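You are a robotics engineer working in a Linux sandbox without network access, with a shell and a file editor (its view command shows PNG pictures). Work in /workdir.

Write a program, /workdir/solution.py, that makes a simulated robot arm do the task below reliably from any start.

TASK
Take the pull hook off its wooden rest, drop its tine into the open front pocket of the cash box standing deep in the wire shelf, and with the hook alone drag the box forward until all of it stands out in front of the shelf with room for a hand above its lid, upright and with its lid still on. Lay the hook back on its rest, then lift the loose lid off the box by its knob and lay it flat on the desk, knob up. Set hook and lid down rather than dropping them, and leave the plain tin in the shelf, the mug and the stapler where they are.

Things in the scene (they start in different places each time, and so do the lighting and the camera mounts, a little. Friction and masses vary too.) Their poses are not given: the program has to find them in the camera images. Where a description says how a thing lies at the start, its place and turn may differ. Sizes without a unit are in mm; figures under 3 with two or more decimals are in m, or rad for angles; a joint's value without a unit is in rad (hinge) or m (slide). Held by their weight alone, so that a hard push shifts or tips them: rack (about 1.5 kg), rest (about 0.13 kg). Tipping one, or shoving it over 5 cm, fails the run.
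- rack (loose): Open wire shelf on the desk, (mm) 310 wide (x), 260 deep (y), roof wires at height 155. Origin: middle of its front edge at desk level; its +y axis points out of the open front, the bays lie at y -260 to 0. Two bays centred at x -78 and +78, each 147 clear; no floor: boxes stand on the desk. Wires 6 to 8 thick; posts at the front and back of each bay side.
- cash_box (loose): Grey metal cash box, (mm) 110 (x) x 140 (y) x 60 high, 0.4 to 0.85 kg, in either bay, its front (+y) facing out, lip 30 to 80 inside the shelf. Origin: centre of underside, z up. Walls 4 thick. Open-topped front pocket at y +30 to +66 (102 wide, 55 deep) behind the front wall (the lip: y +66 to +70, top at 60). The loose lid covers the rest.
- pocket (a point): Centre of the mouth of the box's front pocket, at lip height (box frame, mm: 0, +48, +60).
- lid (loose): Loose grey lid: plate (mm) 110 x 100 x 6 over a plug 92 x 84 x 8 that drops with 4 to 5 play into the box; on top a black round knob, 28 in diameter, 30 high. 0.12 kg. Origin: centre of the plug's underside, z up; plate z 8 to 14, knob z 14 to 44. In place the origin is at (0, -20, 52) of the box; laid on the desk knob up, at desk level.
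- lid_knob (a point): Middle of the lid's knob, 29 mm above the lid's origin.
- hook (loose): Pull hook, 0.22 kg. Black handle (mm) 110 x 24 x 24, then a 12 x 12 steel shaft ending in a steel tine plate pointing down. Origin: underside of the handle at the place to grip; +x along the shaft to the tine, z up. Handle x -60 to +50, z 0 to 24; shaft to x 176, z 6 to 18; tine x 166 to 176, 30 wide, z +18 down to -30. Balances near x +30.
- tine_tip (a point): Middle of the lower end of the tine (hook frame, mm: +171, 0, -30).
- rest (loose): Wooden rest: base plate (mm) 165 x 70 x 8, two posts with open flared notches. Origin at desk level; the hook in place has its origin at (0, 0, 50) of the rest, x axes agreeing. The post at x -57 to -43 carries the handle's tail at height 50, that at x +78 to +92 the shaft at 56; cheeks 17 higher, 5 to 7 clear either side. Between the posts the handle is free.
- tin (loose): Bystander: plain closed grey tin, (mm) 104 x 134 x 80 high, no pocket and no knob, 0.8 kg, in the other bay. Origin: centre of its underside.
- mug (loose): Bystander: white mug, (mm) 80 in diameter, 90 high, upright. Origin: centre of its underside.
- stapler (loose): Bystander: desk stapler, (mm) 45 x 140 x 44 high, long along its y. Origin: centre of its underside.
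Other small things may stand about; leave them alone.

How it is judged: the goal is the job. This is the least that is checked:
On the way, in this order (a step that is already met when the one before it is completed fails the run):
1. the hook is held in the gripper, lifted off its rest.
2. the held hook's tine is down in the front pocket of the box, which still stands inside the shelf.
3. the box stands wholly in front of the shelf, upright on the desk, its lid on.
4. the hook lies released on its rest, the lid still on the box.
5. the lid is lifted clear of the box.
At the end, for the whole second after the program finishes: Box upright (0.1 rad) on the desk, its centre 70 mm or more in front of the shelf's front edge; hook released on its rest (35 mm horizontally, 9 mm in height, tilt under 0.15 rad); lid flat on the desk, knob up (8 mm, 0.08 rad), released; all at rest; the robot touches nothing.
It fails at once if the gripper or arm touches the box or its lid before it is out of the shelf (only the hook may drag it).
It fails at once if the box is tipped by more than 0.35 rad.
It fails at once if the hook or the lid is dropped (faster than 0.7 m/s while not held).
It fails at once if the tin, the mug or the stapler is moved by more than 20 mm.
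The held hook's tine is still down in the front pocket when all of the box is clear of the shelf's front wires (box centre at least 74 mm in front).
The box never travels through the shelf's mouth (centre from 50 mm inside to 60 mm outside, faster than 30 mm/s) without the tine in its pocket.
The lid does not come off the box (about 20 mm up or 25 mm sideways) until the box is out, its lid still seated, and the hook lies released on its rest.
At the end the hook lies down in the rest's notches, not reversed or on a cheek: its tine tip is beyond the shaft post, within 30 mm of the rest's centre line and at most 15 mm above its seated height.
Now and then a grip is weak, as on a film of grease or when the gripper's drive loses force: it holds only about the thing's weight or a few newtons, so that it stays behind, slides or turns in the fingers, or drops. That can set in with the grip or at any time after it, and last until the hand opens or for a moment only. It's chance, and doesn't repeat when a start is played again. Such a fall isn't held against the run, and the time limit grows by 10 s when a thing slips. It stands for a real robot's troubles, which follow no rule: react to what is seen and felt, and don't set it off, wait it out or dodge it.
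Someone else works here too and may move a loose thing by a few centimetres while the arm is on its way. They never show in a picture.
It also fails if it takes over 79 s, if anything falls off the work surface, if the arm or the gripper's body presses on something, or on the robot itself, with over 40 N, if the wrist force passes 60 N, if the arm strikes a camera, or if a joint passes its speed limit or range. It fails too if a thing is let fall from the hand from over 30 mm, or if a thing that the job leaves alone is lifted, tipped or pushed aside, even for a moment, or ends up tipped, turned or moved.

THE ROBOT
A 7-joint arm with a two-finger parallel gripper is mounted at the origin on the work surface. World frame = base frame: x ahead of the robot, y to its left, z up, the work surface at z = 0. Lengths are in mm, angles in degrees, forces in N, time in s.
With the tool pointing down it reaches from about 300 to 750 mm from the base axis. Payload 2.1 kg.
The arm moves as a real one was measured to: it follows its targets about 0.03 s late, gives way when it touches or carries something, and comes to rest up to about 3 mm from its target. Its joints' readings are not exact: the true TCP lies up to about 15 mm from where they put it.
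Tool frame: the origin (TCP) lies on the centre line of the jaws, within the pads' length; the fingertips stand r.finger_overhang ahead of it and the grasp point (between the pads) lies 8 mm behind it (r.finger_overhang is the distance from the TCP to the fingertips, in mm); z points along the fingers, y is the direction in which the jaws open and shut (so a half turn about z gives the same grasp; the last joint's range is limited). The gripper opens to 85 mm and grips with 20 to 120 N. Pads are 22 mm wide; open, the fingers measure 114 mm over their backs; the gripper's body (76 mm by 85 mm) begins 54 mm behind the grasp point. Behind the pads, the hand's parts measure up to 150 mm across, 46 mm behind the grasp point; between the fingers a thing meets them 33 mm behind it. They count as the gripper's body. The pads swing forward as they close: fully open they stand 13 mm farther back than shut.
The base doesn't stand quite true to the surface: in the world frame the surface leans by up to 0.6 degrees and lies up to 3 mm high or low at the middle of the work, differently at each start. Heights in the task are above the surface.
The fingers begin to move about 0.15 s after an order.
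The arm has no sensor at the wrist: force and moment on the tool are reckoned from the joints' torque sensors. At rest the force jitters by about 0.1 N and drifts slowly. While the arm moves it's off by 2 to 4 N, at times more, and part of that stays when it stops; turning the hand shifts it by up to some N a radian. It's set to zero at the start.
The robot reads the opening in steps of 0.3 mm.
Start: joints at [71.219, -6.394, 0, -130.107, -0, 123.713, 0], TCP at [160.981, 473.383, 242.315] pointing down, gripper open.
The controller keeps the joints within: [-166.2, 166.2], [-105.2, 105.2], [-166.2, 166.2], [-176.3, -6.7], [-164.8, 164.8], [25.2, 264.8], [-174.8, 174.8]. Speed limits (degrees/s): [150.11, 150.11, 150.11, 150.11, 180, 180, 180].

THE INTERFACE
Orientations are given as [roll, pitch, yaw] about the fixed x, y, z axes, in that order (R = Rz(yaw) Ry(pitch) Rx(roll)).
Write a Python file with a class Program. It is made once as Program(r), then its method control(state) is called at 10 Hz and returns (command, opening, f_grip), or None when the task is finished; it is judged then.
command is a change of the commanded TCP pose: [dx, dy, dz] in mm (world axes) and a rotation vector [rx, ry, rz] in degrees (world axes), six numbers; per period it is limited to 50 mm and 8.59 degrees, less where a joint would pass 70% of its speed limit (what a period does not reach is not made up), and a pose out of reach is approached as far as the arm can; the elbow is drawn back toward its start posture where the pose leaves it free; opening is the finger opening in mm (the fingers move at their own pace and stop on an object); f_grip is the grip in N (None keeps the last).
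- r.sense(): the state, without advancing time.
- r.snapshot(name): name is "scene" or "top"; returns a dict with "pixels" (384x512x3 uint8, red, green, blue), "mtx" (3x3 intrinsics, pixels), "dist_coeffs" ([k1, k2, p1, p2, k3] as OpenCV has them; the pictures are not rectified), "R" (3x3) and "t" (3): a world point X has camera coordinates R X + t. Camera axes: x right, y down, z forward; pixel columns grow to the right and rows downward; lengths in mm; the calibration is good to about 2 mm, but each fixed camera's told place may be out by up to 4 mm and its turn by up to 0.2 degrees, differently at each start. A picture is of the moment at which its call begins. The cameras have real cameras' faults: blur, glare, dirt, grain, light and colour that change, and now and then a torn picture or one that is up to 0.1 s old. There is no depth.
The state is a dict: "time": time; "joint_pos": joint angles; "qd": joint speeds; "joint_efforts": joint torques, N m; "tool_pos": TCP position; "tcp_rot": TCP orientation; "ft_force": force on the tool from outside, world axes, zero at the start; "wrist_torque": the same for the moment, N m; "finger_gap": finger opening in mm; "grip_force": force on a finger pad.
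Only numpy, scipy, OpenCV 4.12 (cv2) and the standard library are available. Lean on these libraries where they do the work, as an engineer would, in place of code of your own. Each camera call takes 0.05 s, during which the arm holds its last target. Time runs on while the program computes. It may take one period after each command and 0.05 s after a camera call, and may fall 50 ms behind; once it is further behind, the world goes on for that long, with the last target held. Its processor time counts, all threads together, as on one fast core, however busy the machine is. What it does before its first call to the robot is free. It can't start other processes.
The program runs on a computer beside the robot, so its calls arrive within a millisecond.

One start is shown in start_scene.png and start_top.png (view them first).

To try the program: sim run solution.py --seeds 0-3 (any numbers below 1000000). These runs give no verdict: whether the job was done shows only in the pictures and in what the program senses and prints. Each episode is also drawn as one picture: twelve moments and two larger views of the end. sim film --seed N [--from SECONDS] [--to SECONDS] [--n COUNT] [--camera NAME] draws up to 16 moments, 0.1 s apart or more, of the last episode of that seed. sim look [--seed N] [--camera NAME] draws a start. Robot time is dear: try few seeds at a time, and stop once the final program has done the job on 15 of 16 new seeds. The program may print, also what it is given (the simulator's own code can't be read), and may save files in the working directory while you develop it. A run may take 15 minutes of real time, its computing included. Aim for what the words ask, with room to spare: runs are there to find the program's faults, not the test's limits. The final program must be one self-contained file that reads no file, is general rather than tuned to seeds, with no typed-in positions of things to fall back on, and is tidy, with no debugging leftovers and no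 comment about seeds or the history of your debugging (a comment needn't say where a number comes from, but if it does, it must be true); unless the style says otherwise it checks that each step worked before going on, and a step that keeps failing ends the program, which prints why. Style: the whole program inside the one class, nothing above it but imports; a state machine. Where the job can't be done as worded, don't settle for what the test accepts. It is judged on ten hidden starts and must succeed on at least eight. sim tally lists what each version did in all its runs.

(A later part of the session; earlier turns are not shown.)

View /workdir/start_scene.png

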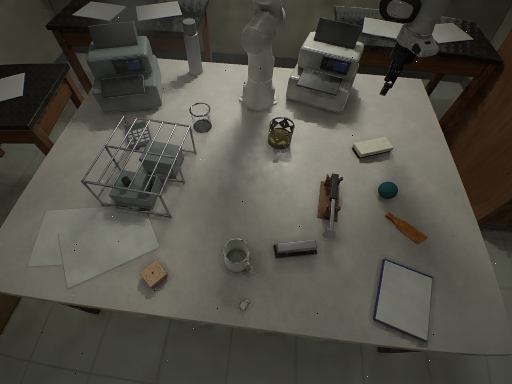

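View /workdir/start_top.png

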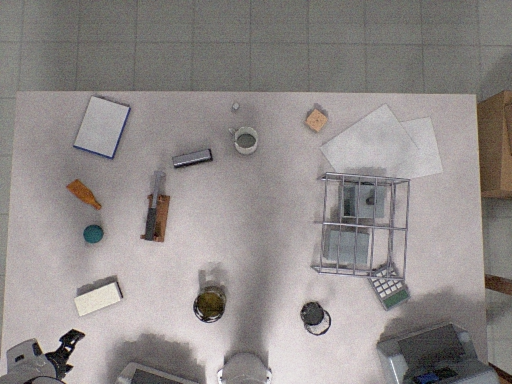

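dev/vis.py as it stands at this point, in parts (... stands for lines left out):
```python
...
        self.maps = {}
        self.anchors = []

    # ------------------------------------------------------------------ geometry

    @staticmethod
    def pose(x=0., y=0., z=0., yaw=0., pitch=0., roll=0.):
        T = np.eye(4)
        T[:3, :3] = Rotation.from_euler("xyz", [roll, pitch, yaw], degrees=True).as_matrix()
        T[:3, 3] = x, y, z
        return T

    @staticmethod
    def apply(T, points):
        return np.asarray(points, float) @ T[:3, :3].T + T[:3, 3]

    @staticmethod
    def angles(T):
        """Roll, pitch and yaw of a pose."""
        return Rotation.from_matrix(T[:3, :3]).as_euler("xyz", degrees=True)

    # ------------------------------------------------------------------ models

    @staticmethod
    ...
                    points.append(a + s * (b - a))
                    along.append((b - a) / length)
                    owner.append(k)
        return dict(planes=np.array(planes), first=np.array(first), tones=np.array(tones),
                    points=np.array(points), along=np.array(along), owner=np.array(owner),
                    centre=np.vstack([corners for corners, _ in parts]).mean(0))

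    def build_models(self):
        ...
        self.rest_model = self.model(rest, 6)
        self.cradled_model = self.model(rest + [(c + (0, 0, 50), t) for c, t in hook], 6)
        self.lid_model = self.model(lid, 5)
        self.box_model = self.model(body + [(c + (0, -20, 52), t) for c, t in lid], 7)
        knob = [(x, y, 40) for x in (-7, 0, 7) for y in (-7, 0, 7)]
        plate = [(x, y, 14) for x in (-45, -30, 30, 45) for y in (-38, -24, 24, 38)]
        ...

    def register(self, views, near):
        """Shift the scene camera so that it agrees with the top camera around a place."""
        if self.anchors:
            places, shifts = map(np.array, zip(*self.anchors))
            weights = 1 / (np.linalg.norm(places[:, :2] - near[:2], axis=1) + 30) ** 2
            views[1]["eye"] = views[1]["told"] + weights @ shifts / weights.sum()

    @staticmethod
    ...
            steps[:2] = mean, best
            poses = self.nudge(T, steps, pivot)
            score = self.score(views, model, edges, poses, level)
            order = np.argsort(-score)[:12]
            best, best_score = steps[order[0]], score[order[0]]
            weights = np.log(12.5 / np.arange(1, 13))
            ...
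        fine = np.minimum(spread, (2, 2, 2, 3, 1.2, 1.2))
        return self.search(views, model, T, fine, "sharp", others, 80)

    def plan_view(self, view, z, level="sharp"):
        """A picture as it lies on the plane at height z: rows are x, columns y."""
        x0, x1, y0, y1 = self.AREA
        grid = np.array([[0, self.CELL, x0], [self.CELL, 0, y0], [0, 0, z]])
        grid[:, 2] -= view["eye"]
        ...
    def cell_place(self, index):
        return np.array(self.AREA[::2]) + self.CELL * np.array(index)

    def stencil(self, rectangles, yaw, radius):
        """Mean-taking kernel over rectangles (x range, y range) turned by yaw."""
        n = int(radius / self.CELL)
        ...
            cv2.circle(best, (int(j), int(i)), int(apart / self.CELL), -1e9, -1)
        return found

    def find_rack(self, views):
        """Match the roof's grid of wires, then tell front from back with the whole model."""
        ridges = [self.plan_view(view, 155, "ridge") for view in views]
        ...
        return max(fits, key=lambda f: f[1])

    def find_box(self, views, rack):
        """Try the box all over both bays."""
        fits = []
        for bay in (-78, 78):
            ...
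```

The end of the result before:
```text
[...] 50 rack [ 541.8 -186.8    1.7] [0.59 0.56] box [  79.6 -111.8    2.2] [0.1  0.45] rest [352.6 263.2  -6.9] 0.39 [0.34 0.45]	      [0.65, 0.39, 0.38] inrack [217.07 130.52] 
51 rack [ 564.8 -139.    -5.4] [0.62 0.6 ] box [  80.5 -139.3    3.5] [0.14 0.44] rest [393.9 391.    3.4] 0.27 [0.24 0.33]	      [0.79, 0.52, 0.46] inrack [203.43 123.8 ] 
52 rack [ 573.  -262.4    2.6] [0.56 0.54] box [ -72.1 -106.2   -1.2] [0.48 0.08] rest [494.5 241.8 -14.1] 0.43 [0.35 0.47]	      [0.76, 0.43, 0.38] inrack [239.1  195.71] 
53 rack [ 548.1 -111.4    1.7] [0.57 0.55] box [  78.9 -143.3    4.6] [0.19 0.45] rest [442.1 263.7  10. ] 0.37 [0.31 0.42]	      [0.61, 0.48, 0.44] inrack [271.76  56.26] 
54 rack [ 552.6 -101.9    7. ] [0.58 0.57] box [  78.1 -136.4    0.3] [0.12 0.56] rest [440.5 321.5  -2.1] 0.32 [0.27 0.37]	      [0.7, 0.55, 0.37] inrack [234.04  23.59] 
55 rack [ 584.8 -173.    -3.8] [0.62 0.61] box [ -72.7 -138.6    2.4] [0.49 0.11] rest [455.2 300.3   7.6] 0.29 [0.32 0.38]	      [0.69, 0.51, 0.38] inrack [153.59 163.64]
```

```bash
cd /workdir/dev; cat > build.py <<'E'
s=open('vis.py').read()
geo=s[s.index('    # ------------------------------------------------------------------ geometry'):s.index('    def find_rack')]
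open('geo.txt','w').write(geo)
E
python3 build.py; cat > head.txt <<'E'
import itertools

import cv2
import numpy as np
from scipy.spatial import ConvexHull
from scipy.spatial.transform import Rotation


class Program:
    """Drags the cash box out of the shelf with the hook, puts the hook back, takes the lid off.

    A state machine: each state is a generator that yields one pose per control period and returns
    the name of the next state. Things, and the gripper itself, are located by fitting the edges
    of solid models to both cameras' pictures. Poses are 4x4 matrices; lengths in mm, angles in degrees.
    """

    # Tones: (brightness against the desk, brownness). NaN marks a shiny or unknown finish.
    DESK, BLACK, GREY, SHADE, WOOD = (1., 0.), (.2, 0.), (.62, 0.), (.25, 0.), (.5, 1.)
    SHINY = (np.nan, 0.)
    # The arm's links as modified Denavit-Hartenberg rows (a, d, twist).
    LINKS = ((0, 333, 0), (0, 0, -90), (0, 316, 90), (82.5, 0, 90), (-82.5, 384, -90), (0, 0, 90), (88, 0, 90))
    AREA = (200., 860., -560., 560.)    # x and y bounds of what the arm can work on
    CELL = 3.                           # mm per pixel of a plan view

    TIP = (171., 0., -30.)              # the tine's tip in the hook's frame
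    BALANCE = (28., 0., 12.)            # where the handle is gripped
    LEAN = 16.                          # the hand leans away from the tine, to clear the shelf's roof
    CARRY_Z, ENTRY_Z, DRAG_Z = 108., 81., 32.   # tip heights: over the mug, over the lip, in the pocket
    TRIES = 4                           # failures of one step that end the program

    def __init__(self, r):
        cv2.setNumThreads(1)
        self.rng = np.random.default_rng(0)
        self.build_models()
        self.r = r
        self.maps, self.anchors, self.failures = {}, [], {}
        self.now = r.sense()
        self.commanded = self.reading()
        self.offset = None              # true TCP position less the arm's reading
        self.opening, self.force = 85., 100.
        self.held = None                # "hook" or "lid"
        self.grip = self.first_grip = None      # the held thing's pose in the tool frame
        self.rack = self.box = self.lid = self.rest = self.hook = self.mug = None
        self.enter("survey")

    # ------------------------------------------------------------------ state machine

    def enter(self, state):
        self.state = state
        self.steps = getattr(self, state)() if state else None

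    def control(self, state):
        self.now = state
        if self.held and state["finger_gap"] < 12:
            lost, self.held = self.held, None
            self.enter(self.retry(f"the {lost} fell from the fingers", "seek_" + lost))
        while self.steps:
            try:
                target = next(self.steps)
            except StopIteration as finished:
                self.enter(finished.value)
                continue
            command = self.difference(self.commanded, target)
            self.commanded = target
            return command, self.opening, self.force
        return None

    def retry(self, why, state):
        """Note that the present step failed; name the state to go on with, or None to stop."""
        self.failures[self.state] = self.failures.get(self.state, 0) + 1
        if self.failures[self.state] >= self.TRIES:
            print(f"Stopping, {self.state} keeps failing: {why}")
            return None
        print(f"{self.state}: {why}")
        return state

    # ------------------------------------------------------------------ states

    def survey(self):
        """Find everything while the arm is out of the picture."""
        yield self.commanded
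        views, self.anchors = self.look(), []
        rest, rest_score = self.find_rest(views)
        if rest_score < .2:
            return self.retry("the hook on its rest is not to be seen", "survey")
        self.rest = self.anchor(views, self.cradled_model, rest)
        self.hook = self.rest @ self.pose(z=50)
        for rack in self.find_rack(views):
            del self.anchors[1:]
            self.rack = self.anchor(views, self.rack_model, rack)
            self.register(views, self.rack)
            self.box, box_score = self.find_box(views)
            if box_score > .26:
                break
        else:
            return self.retry("no cash box to be seen in the shelf", "survey")
        self.mug = self.find_mug(views, self.AREA)
        self.clutter = self.find_clutter(views)
        self.roughness = self.find_roughness(views)
        return "reach_hook"

    def reach_hook(self):
        """Put the open fingers round the handle, and make sure that it is still there."""
        self.opening = 70. if self.in_notches(self.hook) else 56.
        for _ in range(3):
            grasp = self.hook_grasp()
            yield from self.move(self.pose(z=55) @ grasp, speed=330)
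            views = yield from self.observe(self.hook)
            if not self.sight_loose_hook(views):
                return self.retry("the hook is not where it was", "seek_hook")
            if np.linalg.norm(self.hook_grasp()[:3, 3] - grasp[:3, 3]) < 12:
                break
        self.opening, grasp = 56., self.hook_grasp()
        yield from self.move(self.pose(z=40) @ grasp)
        if (yield from self.lower(grasp, speed=70, limit=9)):
            yield from self.move(self.pose(z=50) @ self.hand())
            return self.retry("the fingers came down on something", "reach_hook")
        views = yield from self.observe(self.hook, hand=False, frames=1)
        if self.in_notches(self.hook):
            before = self.rest
            if self.sight_rest(views) and np.linalg.norm((self.rest - before)[:2, 3]) > 7:
                self.hook = self.rest @ np.linalg.inv(before) @ self.hook
                yield from self.move(self.pose(z=55) @ grasp)
                return self.retry("the rest has been moved", "reach_hook")
        return "grip_hook"

    def grip_hook(self):
        if not (yield from self.close("hook", self.hook, 24)):
            yield from self.release(60)
            return self.retry("no firm hold on the handle", "reach_hook")
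        return "drag" if self.in_pocket() and not self.box_is_out() else "raise_hook"

    def raise_hook(self):
        """Lift the hook clear of its rest, of the pocket and of the shelf."""
        hook = self.carried()
        tip, yaw = self.apply(hook, self.TIP), self.angles(hook)[2]
        if self.in_pocket():
            tip = self.apply(self.box, self.local(self.box, tip) * (1, 0, 1) + (0, 54, 0))
            yield from self.carry(self.hook_at(tip, yaw, self.angles(hook)[1]), speed=60)
            tip = self.apply(self.box, self.local(self.box, tip) * (1, 0, 0) + (0, 51, self.ENTRY_Z))
            yield from self.carry(self.hook_at(tip, yaw), speed=110)
        x, y, _ = self.local(self.rack, tip)
        if y < 25 and abs(x) < 180:
            yield from self.carry(self.hook_at((*tip[:2], self.ENTRY_Z), yaw), speed=110)
            tip = self.apply(self.rack, (x, 35, self.ENTRY_Z))
            yield from self.carry(self.hook_at(tip, yaw), speed=150)
        yield from self.carry(self.hook_at((*tip[:2], self.CARRY_Z), yaw), speed=160)
        if self.box_is_out() or self.slipped():
            return "return_hook"
        views = yield from self.observe(self.carried())
        return self.check_hook(views) or "face_box"

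    def face_box(self):
        """Bring the tine before the box's bay, and look at hook, shelf and box afresh."""
        x, y, _ = self.local(self.rack, self.apply(self.box, (0, 50, 0)))
        tip = self.apply(self.rack, (x, max(y, 35), self.CARRY_Z))
        yield from self.carry(self.hook_at(tip, self.angles(self.rack)[2] - 90), speed=280)
        views = yield from self.observe(self.box)
        self.rack, _ = self.track(views, self.rack_model, self.rack)
        self.sight_mug(views)
        if not self.sight_box(views):
            return self.retry("the box is not to be seen", "face_box")
        return self.check_hook(views) or "hook_box"

    def hook_box(self):
        """Pass the tine over the lip and sink it into the pocket."""
        yaw = self.angles(self.rack)[2] - 90
        tip = self.apply(self.carried(), self.TIP)
        x, y, _ = self.local(self.rack, self.apply(self.box, (0, 50, 0)))
        if self.local(self.rack, tip)[1] > 25:
            yield from self.carry(self.hook_at(self.apply(self.rack, (x, max(y, 30), self.ENTRY_Z)), yaw))
        for _ in range(3):
            tip = self.apply(self.box, (0, 50, self.ENTRY_Z))
            yield from self.carry(self.hook_at(tip, yaw), speed=130)
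            views = yield from self.observe(self.box)
            seen, trouble = self.sight_box(views), self.check_hook(views)
            if trouble or not seen:
                return trouble or self.retry("the box is not to be seen", "raise_hook")
            tip = self.apply(self.box, (0, 50, self.ENTRY_Z))
            if np.linalg.norm(self.apply(self.carried(), self.TIP) - tip) < 12:
                break
        yield from self.carry(self.hook_at(tip, yaw), speed=60)
        inside = self.hook_at(self.apply(self.box, (0, 50, 46)), yaw)
        if (yield from self.lower(inside @ np.linalg.inv(self.grip), speed=45, limit=5.5)):
            yield from self.carry(self.hook_at(tip, yaw), speed=100)
            return self.retry("the tine missed the pocket", "hook_box")
        return "drag"

    def drag(self):
        """Pull the box out in short legs, steering by what each look shows."""
        across = self.local(self.box, self.apply(self.carried(), self.TIP))[0]
        yield from self.carry(self.drag_pose(self.apply(self.box, (across, 58, 0)), self.box), speed=70, turn=35)
        for _ in range(12):
            across = np.clip(self.local(self.box, self.apply(self.carried(), self.TIP))[0], -36, 36)
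            leg = self.plan_leg(across)
            if leg is None:
                print("Stopping: the box cannot pass what stands before the shelf without pushing it")
                return None
            tip, box = leg
            before, self.box = self.box, box
            blocked = yield from self.carry(self.drag_pose(tip, box), speed=85, turn=25, limit=25)
            views = yield from self.observe(self.box)
            seen, trouble = self.sight_box(views, before), self.check_hook(views)
            if trouble:
                return trouble
            if blocked or not seen or not self.in_pocket():
                return self.retry("the box did not follow the hook", "raise_hook")
            if self.box_is_out():
                return "raise_hook"
            self.sight_mug(views)
        return self.retry("the box makes no headway", "raise_hook")

    def return_hook(self):
        """Lay the hook in the rest's notches and let go."""
        for _ in range(3):
            above = self.rest @ self.pose(-3, 0, self.CARRY_Z + 30)
            yield from self.carry(above, speed=280)
            views = yield from self.observe(self.rest)
            if not self.sight_rest(views):
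                return self.retry("the rest is not to be seen", "return_hook")
            if not self.sight_held_hook(views):
                return self.retry("the hook is not in the hand", "seek_hook")
            if np.linalg.norm((self.rest - above)[:2, 3]) < 60:
                break
        for _ in range(3):
            yield from self.carry(self.rest @ self.pose(-3, 0, self.CARRY_Z + 30))
            yield from self.carry(self.rest @ self.pose(-3, 0, 84), speed=160)
            views = yield from self.observe(self.rest)
            self.sight_rest(views)
            self.sight_held_hook(views)
            miss = self.local(self.rest, self.apply(self.carried(), (self.TIP, (-50, 0, 0))))
            if np.abs(miss[:, 1]).max() < 12:
                break
        yield from self.carry(self.rest @ self.pose(-3, 0, 78), speed=60)
        yield from self.lower(self.rest @ self.pose(-3, 0, 38) @ np.linalg.inv(self.grip), speed=40, limit=5)
        if self.carried()[2, 3] > 61:
            return self.retry("the hook came down beside the notches", "return_hook")
        self.hook = self.rest @ self.pose(-3, 0, 50)
        yield from self.release(75)
        views = yield from self.observe(self.rest, hand=False)
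        if not self.sight_loose_hook(views):
            return self.retry("the hook is not on its rest", "seek_hook")
        if not self.in_notches(self.hook):
            return self.retry("the hook lies askew on its rest", "reach_hook")
        if not self.box_is_out():
            return "reach_hook"
        self.roughness = np.maximum(self.roughness, self.find_roughness(views))
        self.sight_box(views)
        self.sight_mug(views)
        self.lid = self.box @ self.pose(0, -20, 52)
        return "reach_lid"

    def reseat_hook(self):
        """With the tine in the pocket, lower the handle onto the desk to take a new grip."""
        hook = self.carried()
        tip = self.apply(hook, self.TIP)
        lying = self.hook_at((*tip[:2], 28), self.angles(hook)[2], -12)
        yield from self.lower(self.above_desk(lying @ np.linalg.inv(self.grip)), speed=60, limit=6)
        self.hook = self.carried()
        yield from self.release(55)
        return "reach_hook"

    def seek_hook(self):
        """Get the arm out of the way and look for a hook that has left the hand."""
        last = self.hook if self.grip is None else self.carried()
        views = yield from self.stand_back(last)
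        self.sight_box(views)
        self.sight_rest(views)
        self.hook, score = self.find_hook(views, last)
        if score < .2:
            return self.retry("the hook is not to be seen", "seek_hook")
        return "reach_hook"

    def reach_lid(self):
        """Put the fingers round the knob and close them."""
        self.opening = 66.
        for _ in range(3):
            grasp = self.lid_grasp()
            yield from self.move(self.pose(z=max(50, 135 - grasp[2, 3])) @ grasp, speed=300)
            views = yield from self.observe(self.lid)
            if not self.sight_loose_lid(views):
                return self.retry("the lid is not where it was", "seek_lid")
            if np.linalg.norm(self.lid_grasp()[:3, 3] - grasp[:3, 3]) < 12:
                break
        grasp = self.lid_grasp()
        yield from self.move(self.pose(z=38) @ grasp)
        if (yield from self.lower(grasp, speed=55, limit=7)):
            if self.hand()[2, 3] > grasp[2, 3] + 12:
                yield from self.move(self.pose(z=50) @ self.hand())
                return self.retry("the fingers came down on the knob", "reach_lid")
            yield from self.move(self.pose(z=4) @ self.hand())
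        if not (yield from self.close("lid", self.lid, 28)):
            yield from self.release(50)
            return self.retry("no firm hold on the knob", "reach_lid")
        return "lift_lid"

    def lift_lid(self):
        lid = self.carried()
        yield from self.carry(self.pose(*lid[:2, 3], 103, self.angles(lid)[2]), speed=110)
        views = yield from self.observe(self.lid, hand=False)
        if not self.sight_held_lid(views):
            return self.retry("the lid stayed behind", "seek_lid")
        return "lay_lid"

    def lay_lid(self):
        """Set the lid down on a bare patch of the desk."""
        lid = self.carried()
        spot, yaw = self.free_spot(lid), self.angles(lid)[2]
        yield from self.carry(self.pose(*spot, 103, yaw), speed=220)
        yield from self.carry(self.pose(*spot, 30, yaw), speed=160)
        touched = yield from self.lower(self.pose(*spot, -16, yaw) @ np.linalg.inv(self.grip), speed=40, limit=5)
        if not touched and self.hand()[2, 3] > 30:
            return self.retry("the lid did not meet the desk", "lift_lid")
        self.lid = self.pose(*spot, 0, yaw)
        yield from self.release(85)
        views = yield from self.observe(self.lid, hand=False)
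        if not (self.sight_loose_lid(views) and self.lid_is_laid()):
            return self.retry("the lid does not lie flat on the desk", "seek_lid")
        print("Done")
        return None

    def seek_lid(self):
        """Get the arm out of the way and look for a lid that has left the hand."""
        last = self.lid if self.grip is None else self.carried()
        views = yield from self.stand_back(last)
        self.lid, score = self.find_lid(views, last)
        if score < .3:
            return self.retry("the lid is not to be seen knob up", "seek_lid")
        if self.lid_is_laid():
            print("Done")
            return None
        return "reach_lid"

    # ------------------------------------------------------------------ motion

    def reading(self):
        return self.pose(*self.now["tool_pos"], *self.now["tcp_rot"][::-1])

    def hand(self):
        """The tool's pose as the cameras see it."""
        return self.reading() if self.offset is None else self.pose(*self.offset) @ self.reading()

    def carried(self):
        return self.hand() @ self.grip

    def wait(self, periods):
        for _ in range(periods):
            yield self.commanded

    def path(self, target, speed, turn, ramp):
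        """Poses, one per period, on a straight way to a tool pose, with ramps at both ends."""
        start = self.commanded
        way = self.difference(start, target if self.offset is None else self.pose(*-self.offset) @ target)
        cruise = 10 * max(np.linalg.norm(way[:3]) / speed, np.linalg.norm(way[3:]) / turn)
        ramp = int(np.ceil(min(ramp, 1.5 * cruise + .5)))
        pace = np.convolve(np.ones(int(np.ceil(cruise + 1e-6))), np.ones(ramp))
        for share in np.cumsum(pace) / pace.sum():
            T = np.eye(4)
            T[:3, :3] = Rotation.from_rotvec(share * way[3:], degrees=True).as_matrix() @ start[:3, :3]
            T[:3, 3] = start[:3, 3] + share * way[:3]
            yield T

    def move(self, target, speed=200., turn=65., limit=30.):
        """Move the tool; gives True if a force over the limit stopped it."""
        for _ in range(3):
            calm = self.now["ft_force"]
            for T in self.path(target, speed, turn, 4):
                yield T
                if np.linalg.norm(self.now["ft_force"] - calm) > limit:
                    yield self.reading()
                    return True
            yield self.commanded
            lag = self.difference(self.reading(), self.commanded)
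            if np.linalg.norm(lag[:3]) < 9 and np.linalg.norm(lag[3:]) < 2:
                break
            # The controller has dropped part of the way, so go on from where the arm is.
            yield from self.wait(2)
            self.commanded = self.reading()
        return False

    def carry(self, target, **pace):
        """Move so that the held thing comes to a pose."""
        return (yield from self.move(target @ np.linalg.inv(self.grip), **pace))

    def lower(self, target, speed, limit):
        """Move the tool down until it arrives or is held up; gives True if it was held up."""
        forces = []
        for T in self.path(target, speed, 30., 2):
            yield T
            forces.append(self.now["ft_force"][2])
            if len(forces) > 2 and forces[-1] - np.median(forces[:-1]) > limit:
                yield self.commanded
                if self.now["ft_force"][2] - np.median(forces[:-1]) > .8 * limit:
                    yield self.pose(z=(self.now["tool_pos"][2] - T[2, 3]) / 2) @ T
                    return True
        yield from self.wait(1)
        return bool(self.now["ft_force"][2] - np.median(forces) > limit)

    def close(self, name, pose, width):
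        """Close on a thing; gives True if the fingers stop at its width and press firmly."""
        self.opening = 0.
        for _ in range(12):
            gap = self.now["finger_gap"]
            yield self.commanded
            if gap < width + 12 and abs(self.now["finger_gap"] - gap) < .5:
                break
        if abs(self.now["finger_gap"] - width) > 5 or self.now["grip_force"] < self.force / 2:
            return False
        self.grip = np.linalg.inv(self.hand()) @ pose
        self.held, self.first_grip = name, self.grip
        return True

    def release(self, rise):
        """Open the fingers and lift the hand off."""
        self.held, self.grip, self.opening = None, None, 56.
        yield from self.wait(5)
        yield from self.move(self.pose(z=rise) @ self.hand(), speed=180)

    def stand_back(self, place):
        """Raise the open hand and draw it aside, so that both cameras see a place."""
        yield from self.release(max(30., 190 - self.hand()[2, 3]))
        hand = self.hand()
        bearing = np.degrees(np.arctan2(place[1, 3], place[0, 3]))
        bearing += 30 if bearing < 20 else -30
        x, y, _ = self.apply(self.pose(yaw=bearing), (400, 0, 0))
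        yield from self.move(self.pose(x, y, 260, self.angles(hand)[2], roll=180), speed=330)
        return (yield from self.observe(place, hand=False))

    # ------------------------------------------------------------------ planning

    def hook_at(self, tip, yaw, pitch=0.):
        return self.pose(*tip, yaw, pitch) @ self.pose(*-np.array(self.TIP))

    def drag_pose(self, tip, box):
        """The hook pulling a box, its handle raised over the desk's things as far as the roof allows."""
        pitch = np.interp(self.local(self.rack, tip)[1], (-100, -70), (6, 18))
        yaw = self.angles(np.linalg.inv(self.rack) @ box)[2] * np.interp(pitch, (6, 18), (0, 1))
        return self.hook_at((*tip[:2], self.DRAG_Z), self.angles(self.rack)[2] + yaw - 90, pitch)

    def above_desk(self, tool):
        """A tool pose, raised if need be to keep the fingertips off the desk."""
        corners = self.apply(tool, self.block((-11, 11), (-20, 20), (self.r.finger_overhang,)))
        return self.pose(z=max(0., 5 - corners[:, 2].min())) @ tool

    def hook_grasp(self):
        _, pitch, yaw = self.angles(self.hook)
        lean = np.clip(self.LEAN - pitch, 0, 26)
        return self.above_desk(self.pose(*self.apply(self.hook, self.BALANCE), yaw, -lean, 180) @ self.pose(z=8))

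    def lid_grasp(self):
        """Jaws along the shelf's front, the hand leaning away from it, fingertips just over the plate."""
        return self.pose(*self.apply(self.lid, (0, 0, 31)), self.angles(self.rack)[2] - 90, -8, 180) @ self.pose(z=-2)

    def in_notches(self, hook):
        tail, tip = self.local(self.rest, self.apply(hook, ((-60, 0, 0), self.TIP)))
        return bool(-75 < tail[0] < -48 and abs(tail[1]) < 12 and abs(tip[1]) < 20
                    and abs(tail[2] - 50) < 9 and abs(tip[2] - 20) < 11)

    def in_pocket(self):
        x, y, z = self.local(self.box, self.apply(self.carried(), self.TIP))
        return bool(abs(x) < 48 and 30 < y < 72 and z < 54)

    def box_is_out(self):
        corners = self.local(self.rack, self.apply(self.box, self.block((-55, 55), (-70,), (0,))))
        return bool(corners[:, 1].min() > 26 and corners[:, 1].mean() > 34)

    def lid_is_laid(self):
        return bool(self.lid[2, 3] < 8 and self.lid[2, 2] > .995)

    def slipped(self):
        change = np.linalg.inv(self.first_grip) @ self.grip
        shift = self.apply(change, self.BALANCE) - self.BALANCE
        return bool(np.linalg.norm(shift) > 14 or abs(self.angles(change)[1]) > 7)

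    def check_hook(self, views):
        """Name the state that deals with a hook no longer well held, if there is one."""
        if not self.sight_held_hook(views):
            return self.retry("the hook is not in the hand", "seek_hook") or "stop"
        if self.slipped():
            return self.retry("the hook has slipped", "reseat_hook" if self.in_pocket() else "raise_hook") or "stop"
        return None

    def stop(self):
        yield self.commanded

    def mug_discs(self):
        """The mug and its handle as (x, y, radius) rows."""
        if self.mug is None:
            return np.zeros((0, 3))
        return np.c_[self.apply(self.mug, ((0, 0, 0), (48, 0, 0), (62, 0, 0)))[:, :2], (41, 8, 8)]

    def plan_leg(self, across):
        """Choose the next pull by simulating the box as a trailer behind the tine.

        Gives the tip's goal and the box pose to expect, or None if every way hits something.
        """
        step, swing = 5., 75.       # swing: the lever of the box's friction against turning
        things = np.vstack([self.mug_discs(), self.clutter])
        things[:, :2] = self.local(self.rack, things * (1, 1, 0))[:, :2]
        box = np.linalg.inv(self.rack) @ self.box
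        things = things[(np.abs(things[:, 0] - box[0, 3]) < 190) & (things[:, 1] < 260)]
        wires = [(x, y, 4.) for x in (0, 155 * np.sign(box[0, 3])) for y in range(0, -221, -20)]
        discs = np.vstack([things, wires])
        loose = np.arange(len(discs)) < len(things)
        margin, weight = np.where(loose, 20., 7.), np.where(loose, 1., .6)

        headings = np.radians(list(itertools.product((0, -12, 12, -25, 25, -40, 40), repeat=3)))
        count = len(headings)
        place = np.full(count, complex(*box[:2, 3]))
        yaw = np.full(count, np.radians(self.angles(box)[2]))
        pull = complex(across, 61)
        cost, room = 3 * (headings ** 2).sum(1), np.full(count, np.inf)
        worst, going, history = np.zeros((count, len(discs))), np.ones(count, bool), []
        while going.any():
            motion = going * step * 1j * np.exp(1j * headings[:, np.searchsorted((6, 15), len(history))])
            lever = pull * np.exp(1j * yaw)
            turn = (lever.conj() * motion).imag / (swing ** 2 + abs(pull) ** 2)
            yaw = yaw + turn
            place = place + lever + motion - pull * np.exp(1j * yaw)
            history.append((place, yaw))
            seen = (discs[:, 0] + 1j * discs[:, 1] - place[:, None]) * np.exp(-1j * yaw)[:, None]
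            dx, dy = np.abs(seen.real) - 55, np.abs(seen.imag) - 70
            gap = np.hypot(np.maximum(dx, 0), np.maximum(dy, 0)) + np.minimum(np.maximum(dx, dy), 0) - discs[:, 2]
            worst = np.maximum(worst, margin - gap)
            room = np.minimum(room, np.where(loose, gap, np.inf).min(1))
            back = place.imag - 70 * np.cos(yaw)
            going = (back < 42) | (back - 55 * np.abs(np.sin(yaw)) < 34)
        cost += sum((weight * worst ** 2)[:, group].max(1, initial=0) for group in (loose, ~loose))
        best = cost.argmin()
        if room[best] < -6:
            return None
        plain = room[best] > 25 and not headings[best].any()
        place, yaw = (series[best] for series in history[:16 if plain else 7][-1])
        box = self.rack @ self.pose(place.real, place.imag, 0, np.degrees(yaw))
        return self.apply(box, (across, 61, 0)), box

    def free_spot(self, lid):
        """The nearest patch of bare desk, within easy reach, with room for the lid and the hand."""
        rows, columns = self.roughness.shape
        spots = np.stack([*np.meshgrid(np.arange(rows), np.arange(columns), indexing="ij")], -1)
        spots = np.dstack([self.cell_place(spots), np.zeros((rows, columns))])
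        taken = np.zeros((rows, columns), bool)
        for T, x, y in ((self.rack, (-175, 175), (-280, 30)), (self.box, (-55, 55), (-70, 70)),
                        (self.rest, (-70, 180), (-45, 45))):
            p = self.local(T, spots)
            taken |= (p[..., 0] > x[0]) & (p[..., 0] < x[1]) & (p[..., 1] > y[0]) & (p[..., 1] < y[1])
        for x, y, radius in np.vstack([self.mug_discs(), self.clutter]):
            cv2.circle(taken.view(np.uint8), self.cell_index(x, y)[::-1], int(radius / self.CELL) + 1, 1, -1)
        room = self.CELL * cv2.distanceTransform((~taken).astype(np.uint8), cv2.DIST_L2, 5)
        rough = cv2.filter2D(self.roughness, -1, self.stencil([((-85, 85), (-80, 80))], self.angles(lid)[2], 120))
        reach = np.linalg.norm(spots, axis=2)
        cost = (np.linalg.norm(spots[..., :2] - lid[:2, 3], axis=2) + 8000 * rough + 12 * np.maximum(115 - room, 0)
                + 10 * np.maximum(np.abs(reach - 530) - 140, 0) + 1000 * (self.local(self.rack, spots)[..., 1] < 100))
        return self.cell_place(np.unravel_index(cost.argmin(), cost.shape))

    # ------------------------------------------------------------------ keeping track of things

    def observe(self, near, hand=True, frames=3):
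        """Let the arm settle, take pictures, and measure where the hand really is."""
        yield self.commanded
        views = self.look(frames)
        self.now = self.r.sense()
        self.register(views, near)
        arm, model = self.arm_bodies(self.now["joint_pos"]), self.hand_model(self.now["finger_gap"])
        if hand:
            doubt = 8 if self.offset is None else 3
            held = [(self.hook_model, self.carried())] if self.held == "hook" else []
            T, score = self.fit(views, model, self.hand(), (doubt,) * 3 + (0,) * 3, arm + held, count=15 * doubt + 20)
            if score > .25:
                self.offset = T[:3, 3] - self.now["tool_pos"]
        self.robot = arm + [(model, self.hand())]
        return views

    def track(self, views, model, T, others=(), guesses=()):
        """Follow a thing that stands on the desk and may have been moved by some centimetres."""
        grid = itertools.product(range(-54, 55, 6), range(-54, 55, 6), [0], [0], [0], (-10, 0, 10))
        poses = self.nudge(T, np.array(list(grid), float), model["centre"])
        return self.best_fit(views, model, T, poses, (3, 3, 0, 0, 0, 3), others, guesses)

    def best_fit(self, views, model, T, poses, spread, others, guesses=()):
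        """Fit a model where it is expected, and at the likeliest of other poses if that differs."""
        edges = [[e[::2] if e is not None else e for e in self.outline(view, model, T, others)] for view in views]
        rival = poses[self.score(views, model, edges, poses, "soft").argmax()]
        best, score = self.fit(views, model, T, spread, others, 60)
        for start in (rival, *guesses):
            if np.abs(self.apply(start, model["corners"]) - self.apply(best, model["corners"])).max() > 9:
                other, other_score = self.fit(views, model, start, spread, others, 60)
                if other_score > 1.08 * score:
                    best, score = other, other_score
        return best, score

    def held_bodies(self):
        return self.robot + ([(self.hook_model, self.carried())] if self.held == "hook" else [])

    def sight_box(self, views, *guesses):
        others = self.held_bodies() + [(self.rack_model, self.rack)]
        box, score = self.track(views, self.box_model, self.box, others, guesses)
        if score > .22:
            self.box = box
        return score > .22

    def sight_rest(self, views):
        cradled = self.held != "hook" and self.state != "seek_hook"
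        others = self.held_bodies()
        rest, score = self.track(views, self.cradled_model if cradled else self.rest_model, self.rest, others)
        if score > .17:
            self.rest = rest
        return score > .17

    def sight_mug(self, views):
        if self.mug is not None:
            x, y = self.mug[:2, 3]
            mug = self.find_mug(views, (x - 120, x + 120, y - 120, y + 120))
            if mug is not None and np.linalg.norm((mug - self.mug)[:2, 3]) > 8:
                self.mug = mug

    def scenery(self):
        return [(self.rest_model, self.rest), (self.box_model, self.box), (self.rack_model, self.rack)]

    def sight_loose_hook(self, views):
        if self.in_notches(self.hook):
            before = self.rest
            self.sight_rest(views)
            start, spread = self.rest @ np.linalg.inv(before) @ self.hook, (3, 2, 0, 0, 0, 1)
            hook, score = self.fit(views, self.hook_model, start, spread, self.robot + self.scenery(), 60)
        else:
            hook, score = self.fit(views, self.hook_model, self.hook, (5, 4, 3, 0, 2, 2), self.robot + self.scenery())
        if score > .17:
            self.hook = hook
        return score > .17

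    def sight_held_hook(self, views):
        """Measure how the hook sits in the fingers: it can slide and turn between the pads."""
        grid = itertools.product(range(-14, 78, 7), [0], (-16, -8, 0), [0], range(-48, 49, 4), [0])
        steps = np.array(list(grid), float)
        poses = self.nudge(self.carried(), steps * (0, 0, 0, 0, 1, 0), self.local(self.grip, (0, 0, -8)))
        poses = poses @ self.nudge(np.eye(4), steps * (1, 0, 1, 0, 0, 0), np.zeros(3))
        hook, score = self.best_fit(views, self.hook_model, self.carried(), poses, (3, 2, 2, 0, 1.5, 1),
                                    self.robot + self.scenery())
        if score > .15:
            self.grip = np.linalg.inv(self.hand()) @ hook
        return score > .15

    def sight_loose_lid(self, views):
        if np.linalg.norm(self.local(self.box, self.lid[:3, 3]) - (0, -20, 52)) < 8:
            seen = self.sight_box(views)
            self.lid = self.box @ self.pose(0, -20, 52)
            return seen
        lid, score = self.track(views, self.lid_model, self.lid, self.robot)
        if score > .25:
            self.lid = lid
        return score > .25

    def sight_held_lid(self, views):
        others = self.robot + [(self.open_box_model, self.box)]
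        spread = (2, 2, 2, 0, 0, 3)
        lid, score = self.fit(views, self.lid_model, self.carried(), spread, others, 60)
        return score > .12

E
cat > tail.txt <<'E'
    def find_rack(self, views):
        """Match the roof's grid of wires; gives both ways round, the likelier first."""
        ridges = [self.plan_view(view, 155, "ridge") for view in views]
        ridge = cv2.GaussianBlur(np.sqrt(ridges[0] * ridges[1]), (0, 0), 1.)
        ridge -= cv2.blur(ridge, (15, 15))
        wires = [((-155, 155), (y, y)) for y in np.linspace(-130, 130, 6)]
        wires += [((x, x), (-130, 130)) for x in (-155, 0, 155)]
        yaws = np.arange(-90, 90, 4.)
        scores = np.array([cv2.filter2D(ridge, -1, self.stencil(wires, yaw, 205), borderType=cv2.BORDER_CONSTANT)
                           for yaw in yaws])
        x, y, yaw = self.peaks(scores, yaws, 1)[0]
        fits = [self.search(views, self.rack_model, self.pose(x, y, 0, yaw + flip) @ self.pose(y=130),
                            (3, 3, 0, 0, 0, 1.2), "sharp", count=50, rounds=5) for flip in (0, 180)]
        return [T for T, _ in sorted(fits, key=lambda f: -f[1])]

    def find_box(self, views):
        """Try the box all over both bays."""
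        grid = itertools.product(range(-20, 21, 5), range(-60, 61, 4), [0], [0], [0], (-6, 0, 6))
        steps, fits = np.array(list(grid), float), []
        for bay in (-78, 78):
            T = self.rack @ self.pose(bay, -125)
            poses = self.nudge(T, steps, np.zeros(3))
            edges = [self.outline(view, self.box_model, T, ()) for view in views]
            start = poses[self.score(views, self.box_model, edges, poses, "soft").argmax()]
            fits.append(self.fit(views, self.box_model, start, (4, 4, 0, 0, 0, 4), [(self.rack_model, self.rack)], 80))
        return max(fits, key=lambda f: f[1])

    def find_rest(self, views):
        """Match the brown base plate, then try the rest with its hook there, both ways round."""
        plans = [self.plan_view(view, 8)[..., 1] for view in views]
        brown = sum(np.clip(plan - np.median(plan) - .05, 0, .25) for plan in plans)
        yaws = np.arange(-90, 90, 12.)
        scores = np.array([cv2.filter2D(brown, -1, self.stencil([((-82, 82), (-35, 35))], yaw, 92)) for yaw in yaws])
        fits = [self.search(views, self.cradled_model, self.pose(x, y, 0, yaw + flip) @ self.pose(-17.5),
                            (7, 9, 0, 0, 0, 6), "soft", count=60, rounds=4)
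                for x, y, yaw in self.peaks(scores, yaws, 3, 100) for flip in (0, 180)]
        return self.fit(views, self.cradled_model, max(fits, key=lambda f: f[1])[0], (3, 3, 0, 0, 0, 2), count=60)

    def anchor(self, views, model, T):
        """Fit a thing standing on the desk in each camera alone, and note how the two differ."""
        views[1]["eye"] = views[1]["told"]
        fits = [self.fit([view], model, T, (6, 5, 0, 0, 0, 1), count=60)[0] for view in views]
        top, scene = (self.apply(F, model["centre"]) for F in fits)
        self.anchors.append((top, top - scene))
        return fits[0]

    def find_mug(self, views, area):
        """The round rim of the mug's size and height that both cameras show, x toward its handle."""
        turns, rings = np.arange(32) * np.pi / 16, []
        for view in views:
            light = self.plan_view(view, 90, area=area)[..., 0]
            gx, gy = cv2.Sobel(light, -1, 0, 1, scale=.25), cv2.Sobel(light, -1, 1, 0, scale=.25)
            ring = np.zeros_like(light)
            for c, s in zip(np.cos(turns).tolist(), np.sin(turns).tolist()):
                edge = np.clip(np.abs(gx * c + gy * s) - np.abs(gy * c - gx * s), -.06, .06)
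                inward = np.float32([[1, 0, -38 * s / self.CELL - .5], [0, 1, -38 * c / self.CELL - .5]])
                ring += cv2.warpAffine(cv2.blur(edge, (2, 2)), inward, light.shape[::-1])
            rings.append(ring / (.06 * len(turns)))
        score = np.minimum(*rings)
        if score.max() < .45:
            return None
        x, y = np.array(area[::2]) + self.CELL * np.array(np.unravel_index(score.argmax(), score.shape))
        poses = np.array([self.pose(x, y, 0, yaw) for yaw in range(0, 360, 8)])
        handle = self.block((52, 57, 62, 67), (-4, 0, 4), (45, 60))
        ridge = [cv2.remap(view["ridge"], *self.pixels(view, poses, handle), cv2.INTER_LINEAR).mean(1) for view in views]
        return poses[(ridge[0] * (ridge[1] + ridge[1].mean())).argmax()]

    def find_clutter(self, views):
        """Dark things on the desk before the shelf, as small (x, y, radius) discs."""
        dark = np.maximum(*(cv2.erode(self.plan_view(view, 20)[..., 0], np.ones((3, 3))) for view in views)) < -.65
        places = self.cell_place(3 * np.argwhere(dark[::3, ::3]))
        places = np.c_[places, np.full(len(places), 6.)]
        return places[self.local(self.rack, places)[:, 1] > 30]

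    def find_roughness(self, views):
        """A plan view of the edges on the desk: bare desk has none."""
        light = cv2.GaussianBlur(self.plan_view(views[0], 10)[..., 0], (0, 0), 1.)
        return np.clip(cv2.morphologyEx(light, cv2.MORPH_GRADIENT, np.ones((3, 3))) * 8 - .5, 0, 1)

    def find_hook(self, views, near):
        return near, 0

    def find_lid(self, views, near):
        return near, 0
E
python3 - <<'E'
g=open('geo.txt').read()
g=g.replace('''    @staticmethod
    def angles''','''    @staticmethod
    def local(T, points):
        return (np.asarray(points, float) - T[:3, 3]) @ T[:3, :3]

    @staticmethod
    def difference(A, B):
        """The shift and the rotation vector, in world axes, that take pose A to pose B."""
        return np.r_[B[:3, 3] - A[:3, 3], Rotation.from_matrix(B[:3, :3] @ A[:3, :3].T).as_rotvec(degrees=True)]

    @staticmethod
    def angles''')
g=g.replace('''        return dict(planes=''','''        corners = np.vstack([corners for corners, _ in parts])
        return dict(planes=''').replace("centre=np.vstack([corners for corners, _ in parts]).mean(0))","corners=corners, centre=corners.mean(0))")
g=g.replace('''        self.box_model = self''','''        self.open_box_model = self.model(body, 7)
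        self.box_model = self''',1)
g=g.replace("places[:, :2] - near[:2]","places[:, :2] - near[:2, 3]").replace('''        if self.anchors:
            places, shifts = map(np.array, zip(*self.anchors))
            weights = 1 / (np.linalg.norm(places[:, :2] - near[:2, 3], axis=1) + 30) ** 2
            views[1]["eye"] =''','''        places, shifts = map(np.array, zip(*self.anchors))
        weights = 1 / (np.linalg.norm(places[:, :2] - near[:2, 3], axis=1) + 30) ** 2
        views[1]["eye"] =''')
g=g.replace('''            order = np.argsort(-score)[:12]''','''            order = np.argsort(.003 * ((steps / (spread + 1e-3)) ** 2).sum(1) - score)[:12]''')
g=g.replace('level="sharp"):\n        """A picture','level="sharp", area=AREA):\n        """A picture').replace("x0, x1, y0, y1 = self.AREA","x0, x1, y0, y1 = area")
g=g.replace('''    def stencil''','''    def cell_index(self, x, y):
        return int(round((x - self.AREA[0]) / self.CELL)), int(round((y - self.AREA[2]) / self.CELL))

    def stencil''')
open('../solution.py','w').write(open('head.txt').read()+g+open('tail.txt').read())
E
cat > wrap.txt <<'E'


Base = Program
import pickle, time, sys, os
np.set_printoptions(precision=1, suppress=True, linewidth=200)
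class Rec:
    def __init__(s, r): s.r=r; s.finger_overhang=r.finger_overhang; s.shots=[]
    def sense(s): return s.r.sense()
    def snapshot(s, n):
        x=s.r.snapshot(n); s.shots.append((n,x)); return x
class Program(Base):
    def __init__(s, r):
        s.log=[]; s.looks=[]; s.lines=[]
        Base.__init__(s, Rec(r))
    def say(s,*a): s.lines.append(' '.join(map(str,a)))
    def f(s,T): return str(np.r_[T[:3,3],s.angles(T)])
    def enter(s, st):
        s.say('%.1f'%s.now['time'],'==>',st); Base.enter(s,st)
    def retry(s,why,st):
        s.say('!!!',why); print('%.1f'%s.now['time'],end=' '); return Base.retry(s,why,st)
    def look(s,frames=3):
        s.r.shots=[]; v=Base.look(s,frames)
        keep={k:getattr(s,k,None) for k in 'rack box lid rest hook mug grip first_grip offset anchors held state clutter'.split()}
        s.looks.append(dict(keep=keep,now=s.r.sense(),fits=[],shots={n:dict([x for m,x in s.r.shots if m==n][0],pixels=np.median([x['pixels'] for m,x in s.r.shots if m==n],0).astype(np.uint8) if SLOW else [x['pixels'] for m,x in s.r.shots if m==n]) for n in ('top','scene')}))
        s.say('  look',len(s.looks)-1,'t=%.1f'%s.r.sense()['time']); return v
    def fit(s,views,model,T,*a,**k):
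        F,sc=Base.fit(s,views,model,T,*a,**k)
        name=([n for n,m in vars(s).items() if m is model]+['hand'])[0]
        s.looks[-1]['fits'].append((name,F,sc,views[-1]['eye']))
        s.say('    %-14s %.2f'%(name,sc),s.f(F),'d',s.difference(T,F), ('off %s'%(F[:3,3]-s.now['tool_pos'])) if name=='hand' else '')
        return F,sc
    def lower(s,t,speed,limit):
        x=yield from Base.lower(s,t,speed,limit)
        s.say('  lower',x,'short by %.1f'%(s.hand()[2,3]-t[2,3]),'Fz',np.array([l[1]['ft_force'][2] for l in s.log[-12:]]), 'thing z %.1f'%s.carried()[2,3] if s.held else ''); return x
    def plan_leg(s,a):
        x=Base.plan_leg(s,a); I=np.linalg.inv(s.rack)
        s.say('  leg from',s.f(I@s.box),'across %.0f'%a,'to',x and s.f(I@x[1]),'mug',s.mug is not None and s.f(I@s.mug)); return x
    def control(s,st):
        s.log.append((s.state,st,s.commanded,s.held))
        try:
            o=INJECT(s,st) or Base.control(s,st)
        except Exception:
            import traceback; print(traceback.format_exc()); o=None
        if o is None or st['time']>78.5 and len(s.log)%10==0:
            tag='%d_%d'%(os.getpid(),s.looks[0]['fits'][0][1][0,3])
            open('/workdir/data/run_%s.txt'%tag,'w').write('\n'.join(s.lines))
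            pickle.dump((s.log,s.looks),open('/workdir/data/run_%s.pkl'%tag,'wb'))
            if o is None:
                h=[l[1] for l in s.log if l[3]]
                print('log',tag,'t=%.1f'%st['time'],'min grip %.0f'%min([x['grip_force'] for x in h]+[999]))
        return o
SLOW=False
def INJECT(s,st): return None
E
cat > go.sh <<'E'
#!/bin/bash
cd /workdir; cat solution.py dev/wrap.txt $2 > dev/run.py; sim run dev/run.py --seeds $1 | cut -c1-260
E
chmod +x go.sh; ./go.sh 5; cat ../data/run_*.txt
```

```text
seed 5: ran (40.54 s, 2.04 s of it while the program computed)
  peaks (forces smoothed over 0.04 s; joint_speed as a share of its limit): {'wrist_N': 9.73, 'joint_speed': 0.36}
  printed:
    Done
    log 2235_425 t=38.8 min grip 98
seed 5 drawn, picture: /workdir/pics/film_60_5.png
1 run
0.0 ==> survey
  look 0 t=0.4
    cradled_model  0.39 [425.6 297.5  -0.    0.   -0.    2.1] d [-0.1  0.3 -0.   0.  -0.  -0.2] 
    cradled_model  0.37 [426.6 298.   -0.    0.   -0.    1.7] d [ 1.   0.6  0.   0.  -0.  -0.3] 
    cradled_model  0.43 [422.3 297.6   0.   -0.   -0.    2. ] d [-3.3  0.1  0.  -0.  -0.  -0.1] 
    rack_model     0.53 [ 568.1 -190.9    0.     0.     0.    -2.7] d [-1.7  1.9  0.   0.   0.  -0. ] 
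    rack_model     0.65 [ 571.2 -193.5   -0.    -0.    -0.    -2.8] d [ 1.5 -0.7 -0.  -0.  -0.  -0.1] 
    box_model      0.52 [ 479.7 -314.6    0.    -0.    -0.    -6.8] d [ 0.4 -2.8  0.  -0.  -0.   1.9] 
    box_model      0.17 [ 633.8 -296.5   -0.     0.    -0.    -5.7] d [ 2.6 -1.5 -0.   0.  -0.  -3. ] 
0.1 ==> reach_hook
  look 1 t=2.9
    hand           0.45 [457.3 293.7 101.1 180.  -16.    1.7] d [ 0.5 -5.4 -7.7  0.   0.   0. ] off [ 0.5 -5.4 -7.7]
    cradled_model  0.40 [426.2 298.2  -0.    0.   -0.    1.4] d [-0.4  0.1 -0.   0.  -0.  -0.3] 
    hook_model     0.38 [426.  298.2  50.    0.   -0.    1.3] d [-0.2  0.1 -0.   0.   0.  -0.1] 
  lower False short by -1.5 Fz [ 0.4  1.7  1.8  0.8 -0.   2.1  0.6  1.   2.8  2.   2.2  0.8] 
  look 2 t=4.3
    cradled_model  0.40 [426.5 297.9   0.    0.   -0.    1.7] d [ 0.3 -0.3  0.   0.   0.   0.3] 
4.3 ==> grip_hook
4.9 ==> raise_hook
  look 3 t=6.3
    hand           0.55 [ 455.9  301.2  141.2 -180.   -16.1    1.2] d [-0.4  2.  -0.2  0.   0.   0. ] off [ 0.1 -3.4 -7.9]
    hook_model     0.39 [425.  301.  137.2  -0.1   0.6   0.7] d [-0.4  0.8  0.3 -0.   0.7 -0.5] 
6.3 ==> face_box
  look 4 t=8.7
    hand           0.47 [ 494.    -8.8  146.9 -179.9  -16.6  -92.3] d [-3.   2.8  5.7 -0.   0.  -0. ] off [-3.  -0.5 -2.3]
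    rack_model     0.59 [ 568.1 -190.9   -0.    -0.     0.    -2.8] d [-0.  -0.  -0.  -0.   0.  -0.1] 
    box_model      0.50 [ 480.8 -314.4   -0.     0.    -0.    -5.9] d [ 1.1  0.2 -0.   0.  -0.   1. ] 
    hook_model     0.48 [492.5  20.6 141.3   0.   -0.8 -92.4] d [-3.1 -1.4 -1.1 -0.8  0.   0.3] 
8.7 ==> hook_box
  look 5 t=11.0
    hand           0.61 [ 493.1 -120.5  114.7  180.   -15.8  -92.7] d [-1.5  1.7 -0.8 -0.  -0.  -0. ] off [-4.5  1.2 -3.1]
    box_model      0.45 [ 482.2 -314.7    0.     0.    -0.    -8.3] d [ 1.4 -0.3  0.  -0.   0.  -2.4] 
    hook_model     0.49 [492.3 -91.8 110.4  -0.1  -0.1 -92.7] d [ 0.4 -0.8  0.8 -0.2  0.   0.1] 
  lower False short by -1.6 Fz [-3.8 -1.3 -0.6  0.3 -1.3 -1.3 -1.6 -1.7 -0.6  0.2 -1.5 -1.6] thing z 74.4
12.4 ==> drag
  leg from [ -79.8 -127.8   -0.     0.    -0.    -5.5] across -2 to [-78.1 -47.9  -0.    0.    0.   -3.9] mug [234.5 137.5   0.   -0.   -0.  162.8]
  look 6 t=15.2
    hand           0.61 [508.6 -51.7 107.9 179.9   2.3 -96.7] d [-1.2 -1.2  0.7 -0.   0.   0. ] off [-5.7  0.  -2.4]
    box_model      0.56 [ 486.8 -233.7   -0.    -0.     0.    -4.8] d [-0.9  1.3 -0.  -0.   0.   1.9] 
    box_model      0.13 [ 479.6 -310.6    0.     0.    -0.   -12.9] d [-2.5  4.1  0.   0.  -0.  -4.6] 
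    hook_model     0.53 [511.6 -24.8 111.5  -0.4  18.5 -97.3] d [ 1.7 -1.7 -1.2  0.5  0.1 -0.5] 
    hook_model     0.53 [510.8 -24.9 109.4  -0.6  19.8 -98. ] d [ 1.5  2.3  6.5  1.8  0.2 -1.1] 
  leg from [-79.1 -46.7  -0.   -0.    0.   -2. ] across 0 to [-78.1  33.3   0.    0.    0.   -1. ] mug [234.5 137.5   0.   -0.   -0.  162.8]
  look 7 t=17.2
    hand           0.59 [ 505.8   33.   106.9 -180.     1.9  -93.3] d [ 1.  -0.1 -1.6 -0.  -0.   0. ] off [-4.7 -0.1 -4. ]
    box_model      0.59 [ 492.1 -154.1   -0.    -0.     0.    -2.1] d [ 0.5 -0.2 -0.  -0.   0.   1.7] 
    box_model      0.20 [ 477.8 -230.1   -0.    -0.     0.    -4.6] d [-9.   3.6  0.  -0.   0.   0.2] 
    hook_model     0.48 [506.2  61.  111.2  -0.3  18.6 -94.1] d [-1.   1.   1.   0.6  0.  -0.1] 
    hook_model     0.48 [506.1  60.6 111.2  -0.4  19.8 -94.5] d [-1.1  0.3 -1.  -2.3  0.3 -0.5] 
  leg from [-77.7  33.1  -0.   -0.    0.    0.6] across 1 to [-77.6 113.1  -0.    0.    0.    0.7] mug [234.5 137.5   0.   -0.   -0.  162.8]
  look 8 t=19.2
    hand           0.54 [ 504.8  112.9  105.8 -179.7    1.3  -91.5] d [ 0.4  0.8 -2.7 -0.   0.  -0. ] off [-4.3  0.7 -6.6]
    box_model      0.68 [497.1 -76.7  -0.   -0.   -0.   -0.7] d [ 1.1 -2.5  0.   0.  -0.   1.4] 
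    box_model      0.21 [ 485.6 -154.3   -0.    -0.    -0.    -4.2] d [-6.5 -0.2 -0.  -0.  -0.  -2. ] 
    hook_model     0.49 [503.2 140.1 109.4   0.1  17.5 -91.8] d [-1.1 -0.9 -0.4 -0.5 -0.1  0.3] 
19.2 ==> raise_hook
21.1 ==> return_hook
  look 9 t=23.4
    hand           0.55 [453.6 296.6 138.4 179.9 -16.2   2. ] d [ 3.6 -4.  -3.6  0.   0.  -0. ] off [ -0.6  -3.3 -10.2]
    rest_model     0.44 [427.8 297.7   0.    0.   -0.    2.1] d [ 1.3 -0.2  0.  -0.   0.   0.4] 
    hook_model     0.36 [423.2 296.2 135.9  -0.2   0.3   1.5] d [-3.6  2.8  2.2 -0.   0.3 -0. ] 
    hook_model     0.33 [423.  299.8 126.8   0.1  -6.   -0.7] d [ 0.1  6.5  5.3  0.3  2.  -2.3] 
  look 10 t=24.9
    hand           0.51 [454.1 297.1  85.  180.  -16.4   2.5] d [-0.4 -0.7 -0.6  0.   0.  -0. ] off [ -1.   -4.  -10.9]
    rest_model     0.40 [427.3 297.3   0.    0.   -0.    1.5] d [-0.5 -0.3  0.   0.   0.  -0.6] 
    hook_model     0.37 [424.  297.3  82.   -0.1  -0.3   1.9] d [ 0.4  0.9 -0.4  0.  -0.4 -0.2] 
  lower True short by 10.2 Fz [-0.9  1.2  0.5 -0.6 -0.7 -1.5 -1.7 -1.1 -1.4  9.2 10.1  8.3] thing z 48.1
  look 11 t=28.3
    cradled_model  0.41 [426.2 297.    0.    0.   -0.    1.5] d [-1.  -0.4  0.  -0.  -0.   0.1] 
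    hook_model     0.40 [425.6 296.3  50.    0.   -0.    1.8] d [ 2.4 -0.6 -0.  -0.  -0.   0.2] 
    box_model      0.68 [498.4 -77.4  -0.   -0.   -0.   -1.5] d [ 1.3 -0.8  0.   0.  -0.  -0.8] 
28.3 ==> reach_lid
  look 12 t=30.7
    hand           0.58 [ 492.9  -93.   137.9 -179.9   -8.   -92.8] d [-5.1  3.6  2.9 -0.   0.  -0. ] off [-6.1 -0.3 -7.9]
    box_model      0.73 [497.7 -76.8  -0.   -0.   -0.   -0.4] d [-0.7  0.6 -0.   0.   0.   1.1] 
  lower False short by -1.0 Fz [ 0.9  2.3 -0.3  1.9  3.5  1.   2.3  0.6  0.8  2.6  1.4  1.7] 
32.6 ==> lift_lid
  look 13 t=33.9
    lid_model      0.67 [500.6 -96.8 101.2   0.   -0.   -2.5] d [ 2.9 -1.  -1.   0.   0.  -2. ] 
33.9 ==> lay_lid
  lower True short by 17.5 Fz [-0.2  0.7  0.4 -0.8  0.3  1.4 -0.1  1.6 -0.6  7.5  8.2  4.8] thing z 1.5
  look 14 t=39.1
    lid_model      0.52 [503.7 102.2  -0.    0.   -0.   -0.1] d [ 6.7 -6.8 -0.   0.  -0.   0.4] 
39.1 ==> None
```

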